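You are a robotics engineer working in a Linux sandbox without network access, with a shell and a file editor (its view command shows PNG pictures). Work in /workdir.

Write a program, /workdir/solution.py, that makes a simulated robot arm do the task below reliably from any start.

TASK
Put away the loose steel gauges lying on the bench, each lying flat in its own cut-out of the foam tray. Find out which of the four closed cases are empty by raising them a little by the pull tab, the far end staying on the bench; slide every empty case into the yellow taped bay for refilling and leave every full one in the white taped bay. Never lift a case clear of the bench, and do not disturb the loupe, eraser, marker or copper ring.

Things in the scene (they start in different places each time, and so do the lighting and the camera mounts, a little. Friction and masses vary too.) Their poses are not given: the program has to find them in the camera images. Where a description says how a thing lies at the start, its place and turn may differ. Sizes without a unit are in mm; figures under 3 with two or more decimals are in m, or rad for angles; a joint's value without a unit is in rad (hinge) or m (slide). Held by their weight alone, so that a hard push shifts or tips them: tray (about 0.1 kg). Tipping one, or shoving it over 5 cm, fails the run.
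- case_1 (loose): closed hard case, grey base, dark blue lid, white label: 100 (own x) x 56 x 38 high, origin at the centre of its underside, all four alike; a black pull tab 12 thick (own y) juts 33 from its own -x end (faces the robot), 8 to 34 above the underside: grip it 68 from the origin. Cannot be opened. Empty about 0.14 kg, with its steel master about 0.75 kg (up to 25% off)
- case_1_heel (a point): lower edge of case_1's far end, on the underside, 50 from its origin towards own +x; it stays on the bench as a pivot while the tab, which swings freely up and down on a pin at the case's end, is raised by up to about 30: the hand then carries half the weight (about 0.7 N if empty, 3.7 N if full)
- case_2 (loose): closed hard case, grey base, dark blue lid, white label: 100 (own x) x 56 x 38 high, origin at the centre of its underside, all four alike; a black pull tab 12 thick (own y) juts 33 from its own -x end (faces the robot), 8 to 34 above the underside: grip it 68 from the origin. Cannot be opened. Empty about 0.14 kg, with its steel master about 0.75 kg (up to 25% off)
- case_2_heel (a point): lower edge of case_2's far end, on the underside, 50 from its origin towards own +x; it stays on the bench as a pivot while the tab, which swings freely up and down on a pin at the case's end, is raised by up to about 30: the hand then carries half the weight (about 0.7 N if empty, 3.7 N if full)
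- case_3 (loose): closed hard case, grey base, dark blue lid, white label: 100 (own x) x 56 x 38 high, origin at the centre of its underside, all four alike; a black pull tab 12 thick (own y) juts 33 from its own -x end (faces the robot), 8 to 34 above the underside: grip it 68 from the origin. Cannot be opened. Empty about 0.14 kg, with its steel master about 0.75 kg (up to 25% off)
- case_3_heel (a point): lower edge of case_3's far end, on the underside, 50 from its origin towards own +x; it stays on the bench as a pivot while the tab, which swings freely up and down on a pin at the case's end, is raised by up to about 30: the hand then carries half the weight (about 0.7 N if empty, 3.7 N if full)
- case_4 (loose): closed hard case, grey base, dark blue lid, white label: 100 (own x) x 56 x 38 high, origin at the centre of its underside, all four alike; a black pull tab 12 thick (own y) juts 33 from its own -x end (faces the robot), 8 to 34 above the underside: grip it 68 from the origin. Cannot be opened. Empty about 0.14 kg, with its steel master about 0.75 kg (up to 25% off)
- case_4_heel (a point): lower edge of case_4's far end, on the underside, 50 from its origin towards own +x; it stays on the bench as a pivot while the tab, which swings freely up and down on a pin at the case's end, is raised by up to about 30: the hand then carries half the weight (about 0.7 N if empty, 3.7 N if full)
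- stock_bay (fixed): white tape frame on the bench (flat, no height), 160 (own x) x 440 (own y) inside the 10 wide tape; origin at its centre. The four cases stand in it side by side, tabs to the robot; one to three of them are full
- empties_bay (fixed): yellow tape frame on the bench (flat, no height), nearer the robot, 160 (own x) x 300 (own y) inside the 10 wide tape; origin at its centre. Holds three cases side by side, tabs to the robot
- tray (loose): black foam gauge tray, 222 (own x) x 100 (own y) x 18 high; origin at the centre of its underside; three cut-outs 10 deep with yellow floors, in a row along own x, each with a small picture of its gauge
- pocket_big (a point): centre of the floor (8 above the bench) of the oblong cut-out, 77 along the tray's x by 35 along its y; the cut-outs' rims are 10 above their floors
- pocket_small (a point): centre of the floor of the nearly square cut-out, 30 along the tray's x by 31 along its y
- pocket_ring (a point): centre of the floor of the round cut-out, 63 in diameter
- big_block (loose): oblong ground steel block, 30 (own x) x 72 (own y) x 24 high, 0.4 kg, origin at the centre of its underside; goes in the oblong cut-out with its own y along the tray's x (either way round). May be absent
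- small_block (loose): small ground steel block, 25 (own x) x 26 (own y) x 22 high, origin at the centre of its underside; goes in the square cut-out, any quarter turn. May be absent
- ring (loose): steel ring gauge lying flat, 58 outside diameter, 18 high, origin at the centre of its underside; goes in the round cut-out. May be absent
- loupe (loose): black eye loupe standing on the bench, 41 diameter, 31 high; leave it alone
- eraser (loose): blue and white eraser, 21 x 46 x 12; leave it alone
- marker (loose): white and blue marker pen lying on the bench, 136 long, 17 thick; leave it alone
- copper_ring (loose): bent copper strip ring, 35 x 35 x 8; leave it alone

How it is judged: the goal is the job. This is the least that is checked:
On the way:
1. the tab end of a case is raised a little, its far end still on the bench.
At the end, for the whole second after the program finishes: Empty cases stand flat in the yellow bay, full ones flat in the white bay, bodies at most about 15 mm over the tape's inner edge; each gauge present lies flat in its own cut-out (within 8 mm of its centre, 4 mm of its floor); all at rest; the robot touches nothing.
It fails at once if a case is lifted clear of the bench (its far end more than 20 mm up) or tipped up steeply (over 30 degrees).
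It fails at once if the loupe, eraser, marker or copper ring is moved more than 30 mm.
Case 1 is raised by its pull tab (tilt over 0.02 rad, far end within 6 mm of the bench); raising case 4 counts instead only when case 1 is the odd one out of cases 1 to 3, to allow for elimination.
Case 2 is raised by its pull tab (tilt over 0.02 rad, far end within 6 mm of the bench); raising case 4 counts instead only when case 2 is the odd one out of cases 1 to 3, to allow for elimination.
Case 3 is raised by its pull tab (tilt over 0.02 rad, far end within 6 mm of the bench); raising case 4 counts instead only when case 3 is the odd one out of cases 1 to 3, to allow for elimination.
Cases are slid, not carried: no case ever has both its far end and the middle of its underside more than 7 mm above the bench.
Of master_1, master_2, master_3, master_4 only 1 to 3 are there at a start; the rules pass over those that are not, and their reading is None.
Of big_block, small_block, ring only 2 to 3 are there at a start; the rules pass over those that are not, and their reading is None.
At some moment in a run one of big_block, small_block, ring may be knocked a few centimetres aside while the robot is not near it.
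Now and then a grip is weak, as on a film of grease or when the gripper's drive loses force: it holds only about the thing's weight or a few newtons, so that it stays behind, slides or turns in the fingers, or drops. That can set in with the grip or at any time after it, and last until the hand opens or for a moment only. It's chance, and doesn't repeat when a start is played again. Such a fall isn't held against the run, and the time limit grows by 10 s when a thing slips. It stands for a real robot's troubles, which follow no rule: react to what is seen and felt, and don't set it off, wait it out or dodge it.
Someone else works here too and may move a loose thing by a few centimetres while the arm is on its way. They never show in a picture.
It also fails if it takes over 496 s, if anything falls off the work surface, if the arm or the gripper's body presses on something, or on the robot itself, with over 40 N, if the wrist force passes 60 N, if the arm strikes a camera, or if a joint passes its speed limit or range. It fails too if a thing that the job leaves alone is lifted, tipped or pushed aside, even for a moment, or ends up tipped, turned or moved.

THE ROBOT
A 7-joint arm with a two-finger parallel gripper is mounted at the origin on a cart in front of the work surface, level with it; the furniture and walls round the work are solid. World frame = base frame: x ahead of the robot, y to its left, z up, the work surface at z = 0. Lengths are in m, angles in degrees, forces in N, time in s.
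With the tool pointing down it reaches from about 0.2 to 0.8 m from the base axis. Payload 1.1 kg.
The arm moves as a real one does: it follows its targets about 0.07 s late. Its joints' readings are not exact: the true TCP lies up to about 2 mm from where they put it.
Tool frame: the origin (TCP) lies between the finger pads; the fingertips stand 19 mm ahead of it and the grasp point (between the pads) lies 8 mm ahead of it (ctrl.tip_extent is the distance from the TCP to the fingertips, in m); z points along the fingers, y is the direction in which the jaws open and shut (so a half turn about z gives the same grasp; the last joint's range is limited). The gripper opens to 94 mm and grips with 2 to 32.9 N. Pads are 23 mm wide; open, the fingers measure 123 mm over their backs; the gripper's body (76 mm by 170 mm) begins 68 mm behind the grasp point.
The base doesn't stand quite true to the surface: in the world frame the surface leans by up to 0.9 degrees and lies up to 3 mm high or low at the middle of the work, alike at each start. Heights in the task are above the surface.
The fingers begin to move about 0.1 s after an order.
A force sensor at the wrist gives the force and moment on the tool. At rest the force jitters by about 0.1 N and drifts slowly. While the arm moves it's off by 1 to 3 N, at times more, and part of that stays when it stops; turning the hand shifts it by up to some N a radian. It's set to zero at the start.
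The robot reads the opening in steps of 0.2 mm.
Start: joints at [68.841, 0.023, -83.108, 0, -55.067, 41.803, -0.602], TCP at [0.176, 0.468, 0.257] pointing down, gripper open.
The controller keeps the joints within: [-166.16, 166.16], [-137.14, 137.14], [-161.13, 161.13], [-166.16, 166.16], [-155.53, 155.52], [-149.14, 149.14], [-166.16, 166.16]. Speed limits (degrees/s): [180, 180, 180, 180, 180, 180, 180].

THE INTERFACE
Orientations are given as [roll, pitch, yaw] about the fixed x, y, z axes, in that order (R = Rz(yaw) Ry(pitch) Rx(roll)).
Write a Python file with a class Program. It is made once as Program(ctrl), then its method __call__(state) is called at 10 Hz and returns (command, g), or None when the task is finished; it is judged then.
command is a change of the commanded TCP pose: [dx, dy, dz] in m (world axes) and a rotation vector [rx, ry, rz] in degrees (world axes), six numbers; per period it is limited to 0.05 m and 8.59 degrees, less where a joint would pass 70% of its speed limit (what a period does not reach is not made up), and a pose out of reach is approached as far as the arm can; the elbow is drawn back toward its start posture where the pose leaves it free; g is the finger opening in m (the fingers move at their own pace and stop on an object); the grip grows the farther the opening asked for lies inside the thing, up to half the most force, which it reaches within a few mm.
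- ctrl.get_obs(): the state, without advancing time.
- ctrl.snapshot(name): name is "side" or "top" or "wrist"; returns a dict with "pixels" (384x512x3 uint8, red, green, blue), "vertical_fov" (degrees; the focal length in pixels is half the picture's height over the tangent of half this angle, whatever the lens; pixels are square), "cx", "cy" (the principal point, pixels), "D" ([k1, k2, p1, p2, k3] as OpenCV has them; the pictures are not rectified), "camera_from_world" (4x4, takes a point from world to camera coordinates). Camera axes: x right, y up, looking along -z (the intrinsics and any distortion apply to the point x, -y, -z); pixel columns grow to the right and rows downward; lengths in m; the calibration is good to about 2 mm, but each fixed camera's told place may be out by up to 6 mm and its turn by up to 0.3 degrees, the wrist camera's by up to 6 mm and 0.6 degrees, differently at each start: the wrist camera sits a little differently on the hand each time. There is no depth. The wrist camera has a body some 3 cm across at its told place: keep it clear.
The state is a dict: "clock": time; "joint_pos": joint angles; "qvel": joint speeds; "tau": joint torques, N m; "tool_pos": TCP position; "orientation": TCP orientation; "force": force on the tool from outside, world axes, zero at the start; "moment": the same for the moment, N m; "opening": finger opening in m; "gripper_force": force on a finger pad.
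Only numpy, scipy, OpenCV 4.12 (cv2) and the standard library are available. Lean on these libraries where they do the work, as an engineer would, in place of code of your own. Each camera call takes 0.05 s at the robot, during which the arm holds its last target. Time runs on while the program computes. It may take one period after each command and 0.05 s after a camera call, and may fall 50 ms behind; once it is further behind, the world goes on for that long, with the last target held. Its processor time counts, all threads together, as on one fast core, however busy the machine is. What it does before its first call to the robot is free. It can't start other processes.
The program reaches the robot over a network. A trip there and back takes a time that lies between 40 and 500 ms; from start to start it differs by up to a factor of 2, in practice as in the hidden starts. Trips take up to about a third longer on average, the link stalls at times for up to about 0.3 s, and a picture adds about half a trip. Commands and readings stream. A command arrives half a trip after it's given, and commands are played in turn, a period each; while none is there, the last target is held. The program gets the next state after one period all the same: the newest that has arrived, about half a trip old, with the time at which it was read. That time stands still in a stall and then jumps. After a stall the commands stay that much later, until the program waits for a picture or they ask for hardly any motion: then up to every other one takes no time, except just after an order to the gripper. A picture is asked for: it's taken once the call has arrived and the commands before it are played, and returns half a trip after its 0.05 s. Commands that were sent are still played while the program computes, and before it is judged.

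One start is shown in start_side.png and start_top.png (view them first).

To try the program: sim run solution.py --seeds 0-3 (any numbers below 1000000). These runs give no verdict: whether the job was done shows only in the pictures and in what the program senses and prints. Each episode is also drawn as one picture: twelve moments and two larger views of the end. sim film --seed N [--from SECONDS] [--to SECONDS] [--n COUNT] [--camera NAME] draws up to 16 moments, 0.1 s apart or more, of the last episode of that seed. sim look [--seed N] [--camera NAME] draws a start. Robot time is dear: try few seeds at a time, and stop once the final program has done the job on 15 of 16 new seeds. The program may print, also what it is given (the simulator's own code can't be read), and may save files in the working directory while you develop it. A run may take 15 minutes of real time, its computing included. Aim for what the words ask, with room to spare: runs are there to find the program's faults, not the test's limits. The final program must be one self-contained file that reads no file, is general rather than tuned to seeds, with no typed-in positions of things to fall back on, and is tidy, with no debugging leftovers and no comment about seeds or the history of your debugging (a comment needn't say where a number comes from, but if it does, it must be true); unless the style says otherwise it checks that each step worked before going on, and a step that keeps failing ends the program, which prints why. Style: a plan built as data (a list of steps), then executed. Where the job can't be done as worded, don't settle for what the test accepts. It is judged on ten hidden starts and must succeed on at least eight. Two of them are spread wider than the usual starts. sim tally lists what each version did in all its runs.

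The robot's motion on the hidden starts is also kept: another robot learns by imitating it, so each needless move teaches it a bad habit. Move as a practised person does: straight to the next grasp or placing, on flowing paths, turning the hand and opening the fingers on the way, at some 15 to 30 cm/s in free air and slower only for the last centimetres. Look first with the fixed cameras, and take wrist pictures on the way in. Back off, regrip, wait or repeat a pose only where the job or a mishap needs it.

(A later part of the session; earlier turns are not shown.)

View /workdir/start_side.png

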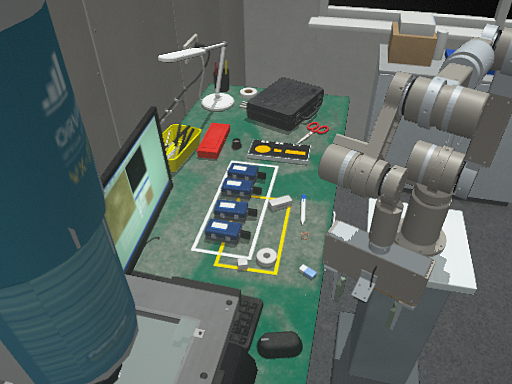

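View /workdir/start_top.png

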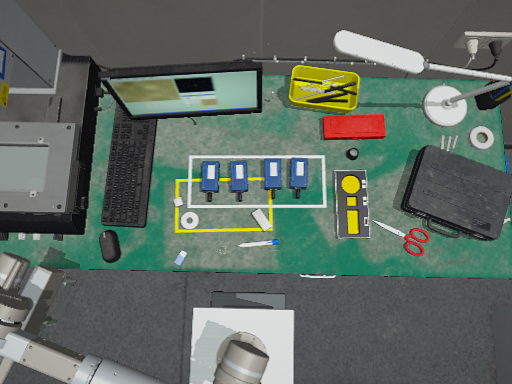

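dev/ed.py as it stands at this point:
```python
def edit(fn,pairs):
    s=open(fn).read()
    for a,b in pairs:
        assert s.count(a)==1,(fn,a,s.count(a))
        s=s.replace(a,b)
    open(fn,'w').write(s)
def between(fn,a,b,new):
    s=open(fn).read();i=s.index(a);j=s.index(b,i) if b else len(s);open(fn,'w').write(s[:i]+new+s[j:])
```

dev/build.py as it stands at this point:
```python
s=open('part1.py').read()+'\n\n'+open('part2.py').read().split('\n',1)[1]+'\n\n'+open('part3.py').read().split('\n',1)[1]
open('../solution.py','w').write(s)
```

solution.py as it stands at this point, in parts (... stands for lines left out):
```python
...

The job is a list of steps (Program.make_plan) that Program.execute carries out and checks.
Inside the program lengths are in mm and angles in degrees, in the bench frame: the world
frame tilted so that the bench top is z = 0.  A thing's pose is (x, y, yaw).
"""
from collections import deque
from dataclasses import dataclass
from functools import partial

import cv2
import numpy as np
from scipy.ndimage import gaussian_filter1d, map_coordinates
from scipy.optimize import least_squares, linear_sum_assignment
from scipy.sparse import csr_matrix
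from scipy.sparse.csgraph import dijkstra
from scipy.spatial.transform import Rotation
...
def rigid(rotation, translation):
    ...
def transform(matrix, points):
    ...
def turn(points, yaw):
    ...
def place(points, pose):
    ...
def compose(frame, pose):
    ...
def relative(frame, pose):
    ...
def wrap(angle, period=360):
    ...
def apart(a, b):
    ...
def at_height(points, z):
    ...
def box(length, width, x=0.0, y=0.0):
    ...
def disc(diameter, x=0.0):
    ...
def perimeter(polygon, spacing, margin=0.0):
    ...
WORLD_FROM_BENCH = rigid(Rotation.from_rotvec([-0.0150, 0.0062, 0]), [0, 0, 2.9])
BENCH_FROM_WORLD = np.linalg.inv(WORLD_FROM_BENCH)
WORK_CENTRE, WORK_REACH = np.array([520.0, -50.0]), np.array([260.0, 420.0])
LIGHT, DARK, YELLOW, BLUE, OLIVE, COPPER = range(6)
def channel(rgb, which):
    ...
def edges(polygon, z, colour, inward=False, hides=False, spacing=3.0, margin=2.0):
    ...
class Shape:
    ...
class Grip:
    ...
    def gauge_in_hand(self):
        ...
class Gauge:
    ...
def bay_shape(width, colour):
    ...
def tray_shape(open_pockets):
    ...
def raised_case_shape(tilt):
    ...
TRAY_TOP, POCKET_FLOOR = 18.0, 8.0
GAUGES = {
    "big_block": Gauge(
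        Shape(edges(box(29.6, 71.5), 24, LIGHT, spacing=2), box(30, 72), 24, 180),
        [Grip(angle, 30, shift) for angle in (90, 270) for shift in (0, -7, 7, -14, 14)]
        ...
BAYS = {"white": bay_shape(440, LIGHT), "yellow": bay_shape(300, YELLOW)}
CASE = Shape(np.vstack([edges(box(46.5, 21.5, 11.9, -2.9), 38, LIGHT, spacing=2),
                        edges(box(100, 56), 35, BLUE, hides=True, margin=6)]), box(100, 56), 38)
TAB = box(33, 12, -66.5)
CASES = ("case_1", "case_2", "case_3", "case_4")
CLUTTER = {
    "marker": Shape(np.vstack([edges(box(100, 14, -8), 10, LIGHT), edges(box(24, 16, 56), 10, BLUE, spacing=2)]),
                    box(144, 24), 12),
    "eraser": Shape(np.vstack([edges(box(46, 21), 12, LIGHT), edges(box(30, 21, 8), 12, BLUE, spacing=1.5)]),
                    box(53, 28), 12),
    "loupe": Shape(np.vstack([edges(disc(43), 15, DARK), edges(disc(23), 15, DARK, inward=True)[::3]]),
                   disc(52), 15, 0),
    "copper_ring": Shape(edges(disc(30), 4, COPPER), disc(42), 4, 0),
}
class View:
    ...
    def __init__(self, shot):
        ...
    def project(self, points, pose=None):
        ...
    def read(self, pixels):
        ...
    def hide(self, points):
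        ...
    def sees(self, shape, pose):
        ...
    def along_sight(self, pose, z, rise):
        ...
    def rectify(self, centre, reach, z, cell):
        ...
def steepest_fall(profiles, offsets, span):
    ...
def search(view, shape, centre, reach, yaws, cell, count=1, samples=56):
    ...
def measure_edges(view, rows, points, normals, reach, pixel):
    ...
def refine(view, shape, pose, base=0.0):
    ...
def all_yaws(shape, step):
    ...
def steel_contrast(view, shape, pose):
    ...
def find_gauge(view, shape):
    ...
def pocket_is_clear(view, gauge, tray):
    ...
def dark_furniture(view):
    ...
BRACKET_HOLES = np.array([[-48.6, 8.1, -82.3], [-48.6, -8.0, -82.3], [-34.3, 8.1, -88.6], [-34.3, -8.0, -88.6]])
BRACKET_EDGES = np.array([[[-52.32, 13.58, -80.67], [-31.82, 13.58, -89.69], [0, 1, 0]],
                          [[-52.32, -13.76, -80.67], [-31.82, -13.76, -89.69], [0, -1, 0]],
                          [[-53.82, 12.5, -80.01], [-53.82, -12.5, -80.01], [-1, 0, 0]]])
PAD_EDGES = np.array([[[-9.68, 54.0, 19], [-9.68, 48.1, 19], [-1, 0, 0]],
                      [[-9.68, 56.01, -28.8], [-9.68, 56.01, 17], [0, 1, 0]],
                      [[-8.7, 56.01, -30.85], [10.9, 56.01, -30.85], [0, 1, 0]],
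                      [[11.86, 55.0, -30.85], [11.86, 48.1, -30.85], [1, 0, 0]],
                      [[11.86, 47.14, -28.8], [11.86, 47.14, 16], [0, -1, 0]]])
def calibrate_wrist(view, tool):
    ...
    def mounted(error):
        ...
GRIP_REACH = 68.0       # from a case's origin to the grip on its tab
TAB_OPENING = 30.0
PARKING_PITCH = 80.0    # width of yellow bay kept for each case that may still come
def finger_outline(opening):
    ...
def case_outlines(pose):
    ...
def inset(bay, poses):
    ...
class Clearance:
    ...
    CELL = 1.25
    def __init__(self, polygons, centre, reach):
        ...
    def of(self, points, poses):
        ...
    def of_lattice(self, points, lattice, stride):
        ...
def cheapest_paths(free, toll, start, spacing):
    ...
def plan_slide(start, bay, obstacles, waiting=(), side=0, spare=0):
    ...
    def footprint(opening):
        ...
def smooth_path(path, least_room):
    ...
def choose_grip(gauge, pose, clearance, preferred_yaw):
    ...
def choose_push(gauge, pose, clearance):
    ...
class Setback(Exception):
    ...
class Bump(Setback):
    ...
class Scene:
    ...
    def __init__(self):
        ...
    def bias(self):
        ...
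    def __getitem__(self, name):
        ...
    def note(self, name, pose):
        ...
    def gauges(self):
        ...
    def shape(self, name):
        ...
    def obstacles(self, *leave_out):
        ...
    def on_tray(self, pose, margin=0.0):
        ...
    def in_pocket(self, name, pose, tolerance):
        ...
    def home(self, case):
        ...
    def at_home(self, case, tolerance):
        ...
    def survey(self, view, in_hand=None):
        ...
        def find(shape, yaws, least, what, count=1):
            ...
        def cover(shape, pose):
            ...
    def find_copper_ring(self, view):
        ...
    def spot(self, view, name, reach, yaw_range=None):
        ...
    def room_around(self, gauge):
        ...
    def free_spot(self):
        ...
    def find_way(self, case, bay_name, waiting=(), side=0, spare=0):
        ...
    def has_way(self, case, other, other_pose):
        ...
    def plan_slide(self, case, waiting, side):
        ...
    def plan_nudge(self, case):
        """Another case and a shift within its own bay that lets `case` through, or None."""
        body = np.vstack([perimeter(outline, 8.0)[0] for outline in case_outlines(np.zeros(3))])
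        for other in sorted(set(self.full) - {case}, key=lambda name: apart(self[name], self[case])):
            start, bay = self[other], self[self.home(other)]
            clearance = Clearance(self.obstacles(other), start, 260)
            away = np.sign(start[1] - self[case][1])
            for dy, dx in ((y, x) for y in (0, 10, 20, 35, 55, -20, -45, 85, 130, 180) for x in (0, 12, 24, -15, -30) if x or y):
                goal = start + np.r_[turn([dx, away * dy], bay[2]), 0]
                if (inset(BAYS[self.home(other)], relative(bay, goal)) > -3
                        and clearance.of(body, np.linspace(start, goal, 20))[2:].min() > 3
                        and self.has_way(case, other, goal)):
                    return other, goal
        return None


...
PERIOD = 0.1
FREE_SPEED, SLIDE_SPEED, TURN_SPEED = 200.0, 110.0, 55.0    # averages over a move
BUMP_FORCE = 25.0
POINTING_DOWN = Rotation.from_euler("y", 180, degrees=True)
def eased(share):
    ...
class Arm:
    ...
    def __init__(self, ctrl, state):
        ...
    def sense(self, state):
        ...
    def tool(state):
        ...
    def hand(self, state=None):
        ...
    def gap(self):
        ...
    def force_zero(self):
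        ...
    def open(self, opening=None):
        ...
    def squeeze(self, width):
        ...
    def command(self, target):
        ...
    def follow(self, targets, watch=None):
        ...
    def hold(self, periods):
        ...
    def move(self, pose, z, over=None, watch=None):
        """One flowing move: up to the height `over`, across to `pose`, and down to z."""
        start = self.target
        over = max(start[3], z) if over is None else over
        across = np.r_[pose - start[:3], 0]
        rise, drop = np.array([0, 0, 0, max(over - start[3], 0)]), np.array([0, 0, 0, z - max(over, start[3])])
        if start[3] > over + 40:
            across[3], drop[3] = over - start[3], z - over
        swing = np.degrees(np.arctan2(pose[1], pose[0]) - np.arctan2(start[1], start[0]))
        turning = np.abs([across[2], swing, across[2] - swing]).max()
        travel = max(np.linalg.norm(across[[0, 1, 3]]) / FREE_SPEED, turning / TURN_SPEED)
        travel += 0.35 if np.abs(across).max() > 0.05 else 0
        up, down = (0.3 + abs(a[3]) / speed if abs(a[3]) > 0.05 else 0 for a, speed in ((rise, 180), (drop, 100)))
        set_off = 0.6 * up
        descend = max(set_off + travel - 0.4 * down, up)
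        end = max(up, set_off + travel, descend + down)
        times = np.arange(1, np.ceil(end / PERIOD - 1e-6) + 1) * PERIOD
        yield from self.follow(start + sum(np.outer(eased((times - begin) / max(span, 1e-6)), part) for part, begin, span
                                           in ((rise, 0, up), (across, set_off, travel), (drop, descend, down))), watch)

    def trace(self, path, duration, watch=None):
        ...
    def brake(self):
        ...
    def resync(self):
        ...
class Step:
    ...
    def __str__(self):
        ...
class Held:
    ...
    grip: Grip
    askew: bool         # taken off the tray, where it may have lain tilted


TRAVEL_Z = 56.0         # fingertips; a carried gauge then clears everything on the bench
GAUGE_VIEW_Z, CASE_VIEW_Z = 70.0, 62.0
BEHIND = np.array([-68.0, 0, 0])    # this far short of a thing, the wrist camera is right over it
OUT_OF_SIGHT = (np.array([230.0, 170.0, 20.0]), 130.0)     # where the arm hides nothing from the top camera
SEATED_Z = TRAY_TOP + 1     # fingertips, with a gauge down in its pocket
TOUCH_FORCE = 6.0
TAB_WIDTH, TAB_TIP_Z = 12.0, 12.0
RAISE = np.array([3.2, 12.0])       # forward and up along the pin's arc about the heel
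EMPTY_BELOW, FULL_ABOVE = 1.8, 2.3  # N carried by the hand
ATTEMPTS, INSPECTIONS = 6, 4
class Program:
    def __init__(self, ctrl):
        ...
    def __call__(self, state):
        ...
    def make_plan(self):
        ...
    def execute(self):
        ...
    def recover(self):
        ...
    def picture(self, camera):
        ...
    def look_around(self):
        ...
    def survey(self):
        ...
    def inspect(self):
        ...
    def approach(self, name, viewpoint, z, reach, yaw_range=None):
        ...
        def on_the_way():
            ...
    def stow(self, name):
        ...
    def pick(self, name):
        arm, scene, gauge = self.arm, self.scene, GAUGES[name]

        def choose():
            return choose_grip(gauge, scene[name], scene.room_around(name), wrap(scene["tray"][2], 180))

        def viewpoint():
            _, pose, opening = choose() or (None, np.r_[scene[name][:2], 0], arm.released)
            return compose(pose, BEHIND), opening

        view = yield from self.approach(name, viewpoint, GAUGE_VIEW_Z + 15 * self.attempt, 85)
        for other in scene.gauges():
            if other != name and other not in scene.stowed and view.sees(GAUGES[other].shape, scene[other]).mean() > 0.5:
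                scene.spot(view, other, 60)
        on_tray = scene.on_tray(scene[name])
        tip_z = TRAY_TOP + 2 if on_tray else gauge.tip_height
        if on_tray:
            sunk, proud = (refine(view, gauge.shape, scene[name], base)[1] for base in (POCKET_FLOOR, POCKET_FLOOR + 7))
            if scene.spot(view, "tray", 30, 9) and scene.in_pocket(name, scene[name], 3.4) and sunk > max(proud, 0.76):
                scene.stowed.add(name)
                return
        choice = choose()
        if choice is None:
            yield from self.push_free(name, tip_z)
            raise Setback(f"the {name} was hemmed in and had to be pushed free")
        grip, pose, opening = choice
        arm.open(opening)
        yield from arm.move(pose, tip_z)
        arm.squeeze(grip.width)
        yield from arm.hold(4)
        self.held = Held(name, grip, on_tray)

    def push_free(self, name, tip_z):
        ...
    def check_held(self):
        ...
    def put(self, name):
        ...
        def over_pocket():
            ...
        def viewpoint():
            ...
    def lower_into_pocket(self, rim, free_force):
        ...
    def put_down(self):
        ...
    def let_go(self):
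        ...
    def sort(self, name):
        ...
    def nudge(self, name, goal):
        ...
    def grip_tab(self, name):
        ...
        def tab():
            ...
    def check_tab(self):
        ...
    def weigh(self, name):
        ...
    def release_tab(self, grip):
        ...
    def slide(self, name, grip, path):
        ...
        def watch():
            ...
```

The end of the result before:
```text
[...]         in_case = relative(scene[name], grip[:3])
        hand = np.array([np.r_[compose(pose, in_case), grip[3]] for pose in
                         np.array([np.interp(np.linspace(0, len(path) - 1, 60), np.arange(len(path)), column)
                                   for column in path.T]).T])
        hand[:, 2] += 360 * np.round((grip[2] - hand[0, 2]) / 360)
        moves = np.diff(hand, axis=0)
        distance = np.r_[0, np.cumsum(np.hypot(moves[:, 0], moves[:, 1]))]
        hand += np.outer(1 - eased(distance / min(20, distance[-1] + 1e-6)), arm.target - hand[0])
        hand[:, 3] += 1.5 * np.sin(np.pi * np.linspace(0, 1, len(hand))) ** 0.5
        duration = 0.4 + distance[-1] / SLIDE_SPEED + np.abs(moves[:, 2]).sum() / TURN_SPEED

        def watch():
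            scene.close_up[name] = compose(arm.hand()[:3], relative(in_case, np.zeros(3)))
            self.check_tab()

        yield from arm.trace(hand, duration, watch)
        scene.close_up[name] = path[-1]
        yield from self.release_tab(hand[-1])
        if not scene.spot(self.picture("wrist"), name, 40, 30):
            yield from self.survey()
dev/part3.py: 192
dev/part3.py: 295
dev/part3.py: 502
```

```bash
cd /workdir/dev; cat > tidy.py <<'EOF'
from ed import edit
edit('part1.py',[("from functools import partial\n","from itertools import product\n")])
edit('part3.py',[
("""            for dy, dx in ((y, x) for y in (0, 10, 20, 35, 55, -20, -45, 85, 130, 180) for x in (0, 12, 24, -15, -30) if x or y):
""","""            for dy, dx in filter(any, product((0, 10, 20, 35, 55, -20, -45, 85, 130, 180), (0, 12, 24, -15, -30))):
"""),
("""        yield from self.follow(start + sum(np.outer(eased((times - begin) / max(span, 1e-6)), part) for part, begin, span
                                           in ((rise, 0, up), (across, set_off, travel), (drop, descend, down))), watch)
""","""        phases = ((rise, 0, up), (across, set_off, travel), (drop, descend, down))
        offsets = sum(np.outer(eased((times - begin) / max(span, 1e-6)), part) for part, begin, span in phases)
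        yield from self.follow(start + offsets, watch)
"""),
("""        for other in scene.gauges():
            if other != name and other not in scene.stowed and view.sees(GAUGES[other].shape, scene[other]).mean() > 0.5:
""","""        for other in sorted(set(scene.gauges()) - scene.stowed - {name}):
            if view.sees(GAUGES[other].shape, scene[other]).mean() > 0.5:
"""),
("# where the arm hides nothing from the top camera","# hand pose and z that leave the top camera's view free"),
])
EOF
python3 tidy.py; python3 build.py; cd ..; awk 'length>120{print FNR": "length}' solution.py; grep -n partial solution.py; python3 -m pyflakes solution.py 2>&1 | head; md5sum solution.py; sim run solution.py --seeds 100-103
```

```text
b1401433422b3c6e409542b22cd25b24  solution.py
seed 100: ran (63.32 s, 1.81 s of it while the program computed)
  peaks (forces smoothed over 0.04 s; joint_speed as a share of its limit): {'wrist_N': 4.45, 'joint_speed': 0.21}; upsets: ['ring knocked at 15.7 s']
  printed:
    case_1 loads the hand with 1.4 N: empty
    case_2 loads the hand with 3.2 N: full
    case_3 loads the hand with 4.1 N: full
    case_4 loads the hand with 3.7 N: full
    54.8 s, inspect: the top camera no longer sees the ring
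    56.3 s, inspect: the top camera no longer sees the ring
    57.4 s, inspect: the top camera no longer sees the ring
    58.5 s, inspect: the top camera no longer sees the ring
    59.9 s, inspect: the top camera no longer sees the ring
    61.0 s, inspect: the top camera no longer sees the ring
    Stopped: 'inspect' failed 6 times.
seed 101: ran (64.85 s, 0.97 s of it while the program computed)
  peaks (forces smoothed over 0.04 s; joint_speed as a share of its limit): {'wrist_N': 5.21, 'joint_speed': 0.23}; upsets: ['big_block knocked at 33.4 s']
  printed:
    case_1 loads the hand with 0.8 N: empty
    case_2 loads the hand with 3.5 N: full
    case_3 loads the hand with 3.2 N: full
    case_4 loads the hand with 3.5 N: full
    Done. Stowed: big_block, ring, small_block. Empty: case_1.
seed 102: ran (54.03 s, 0.93 s of it while the program computed)
  peaks (forces smoothed over 0.04 s; joint_speed as a share of its limit): {'wrist_N': 5.12, 'joint_speed': 0.3}; upsets: ['big_block was moved 26 mm at 4.2 s', 'small_block knocked at 15.6 s']
  printed:
    case_1 loads the hand with 0.8 N: empty
    case_2 loads the hand with 3.1 N: full
    case_3 loads the hand with 3.4 N: full
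    case_4 loads the hand with 4.0 N: full
    Done. Stowed: big_block, small_block. Empty: case_1.
seed 103: ran (63.6 s, 0.71 s of it while the program computed)
  peaks (forces smoothed over 0.04 s; joint_speed as a share of its limit): {'wrist_N': 5.16, 'joint_speed': 0.21}; upsets: ['big_block was moved 18 mm at 3.1 s', 'small_block knocked at 33.2 s']
  printed:
    case_4 loads the hand with 1.3 N: empty
    case_3 loads the hand with 0.8 N: empty
    case_2 loads the hand with 3.6 N: full
    case_1 loads the hand with 1.0 N: empty
    Done. Stowed: big_block, ring, small_block. Empty: case_1, case_3, case_4.
seed 100 drawn, picture: /workdir/pics/film_58_100.png
seed 101 drawn, picture: /workdir/pics/film_58_101.png
seed 102 drawn, picture: /workdir/pics/film_58_102.png
seed 103 drawn, picture: /workdir/pics/film_58_103.png
4 run
```

View /workdir/pics/film_58_100.png

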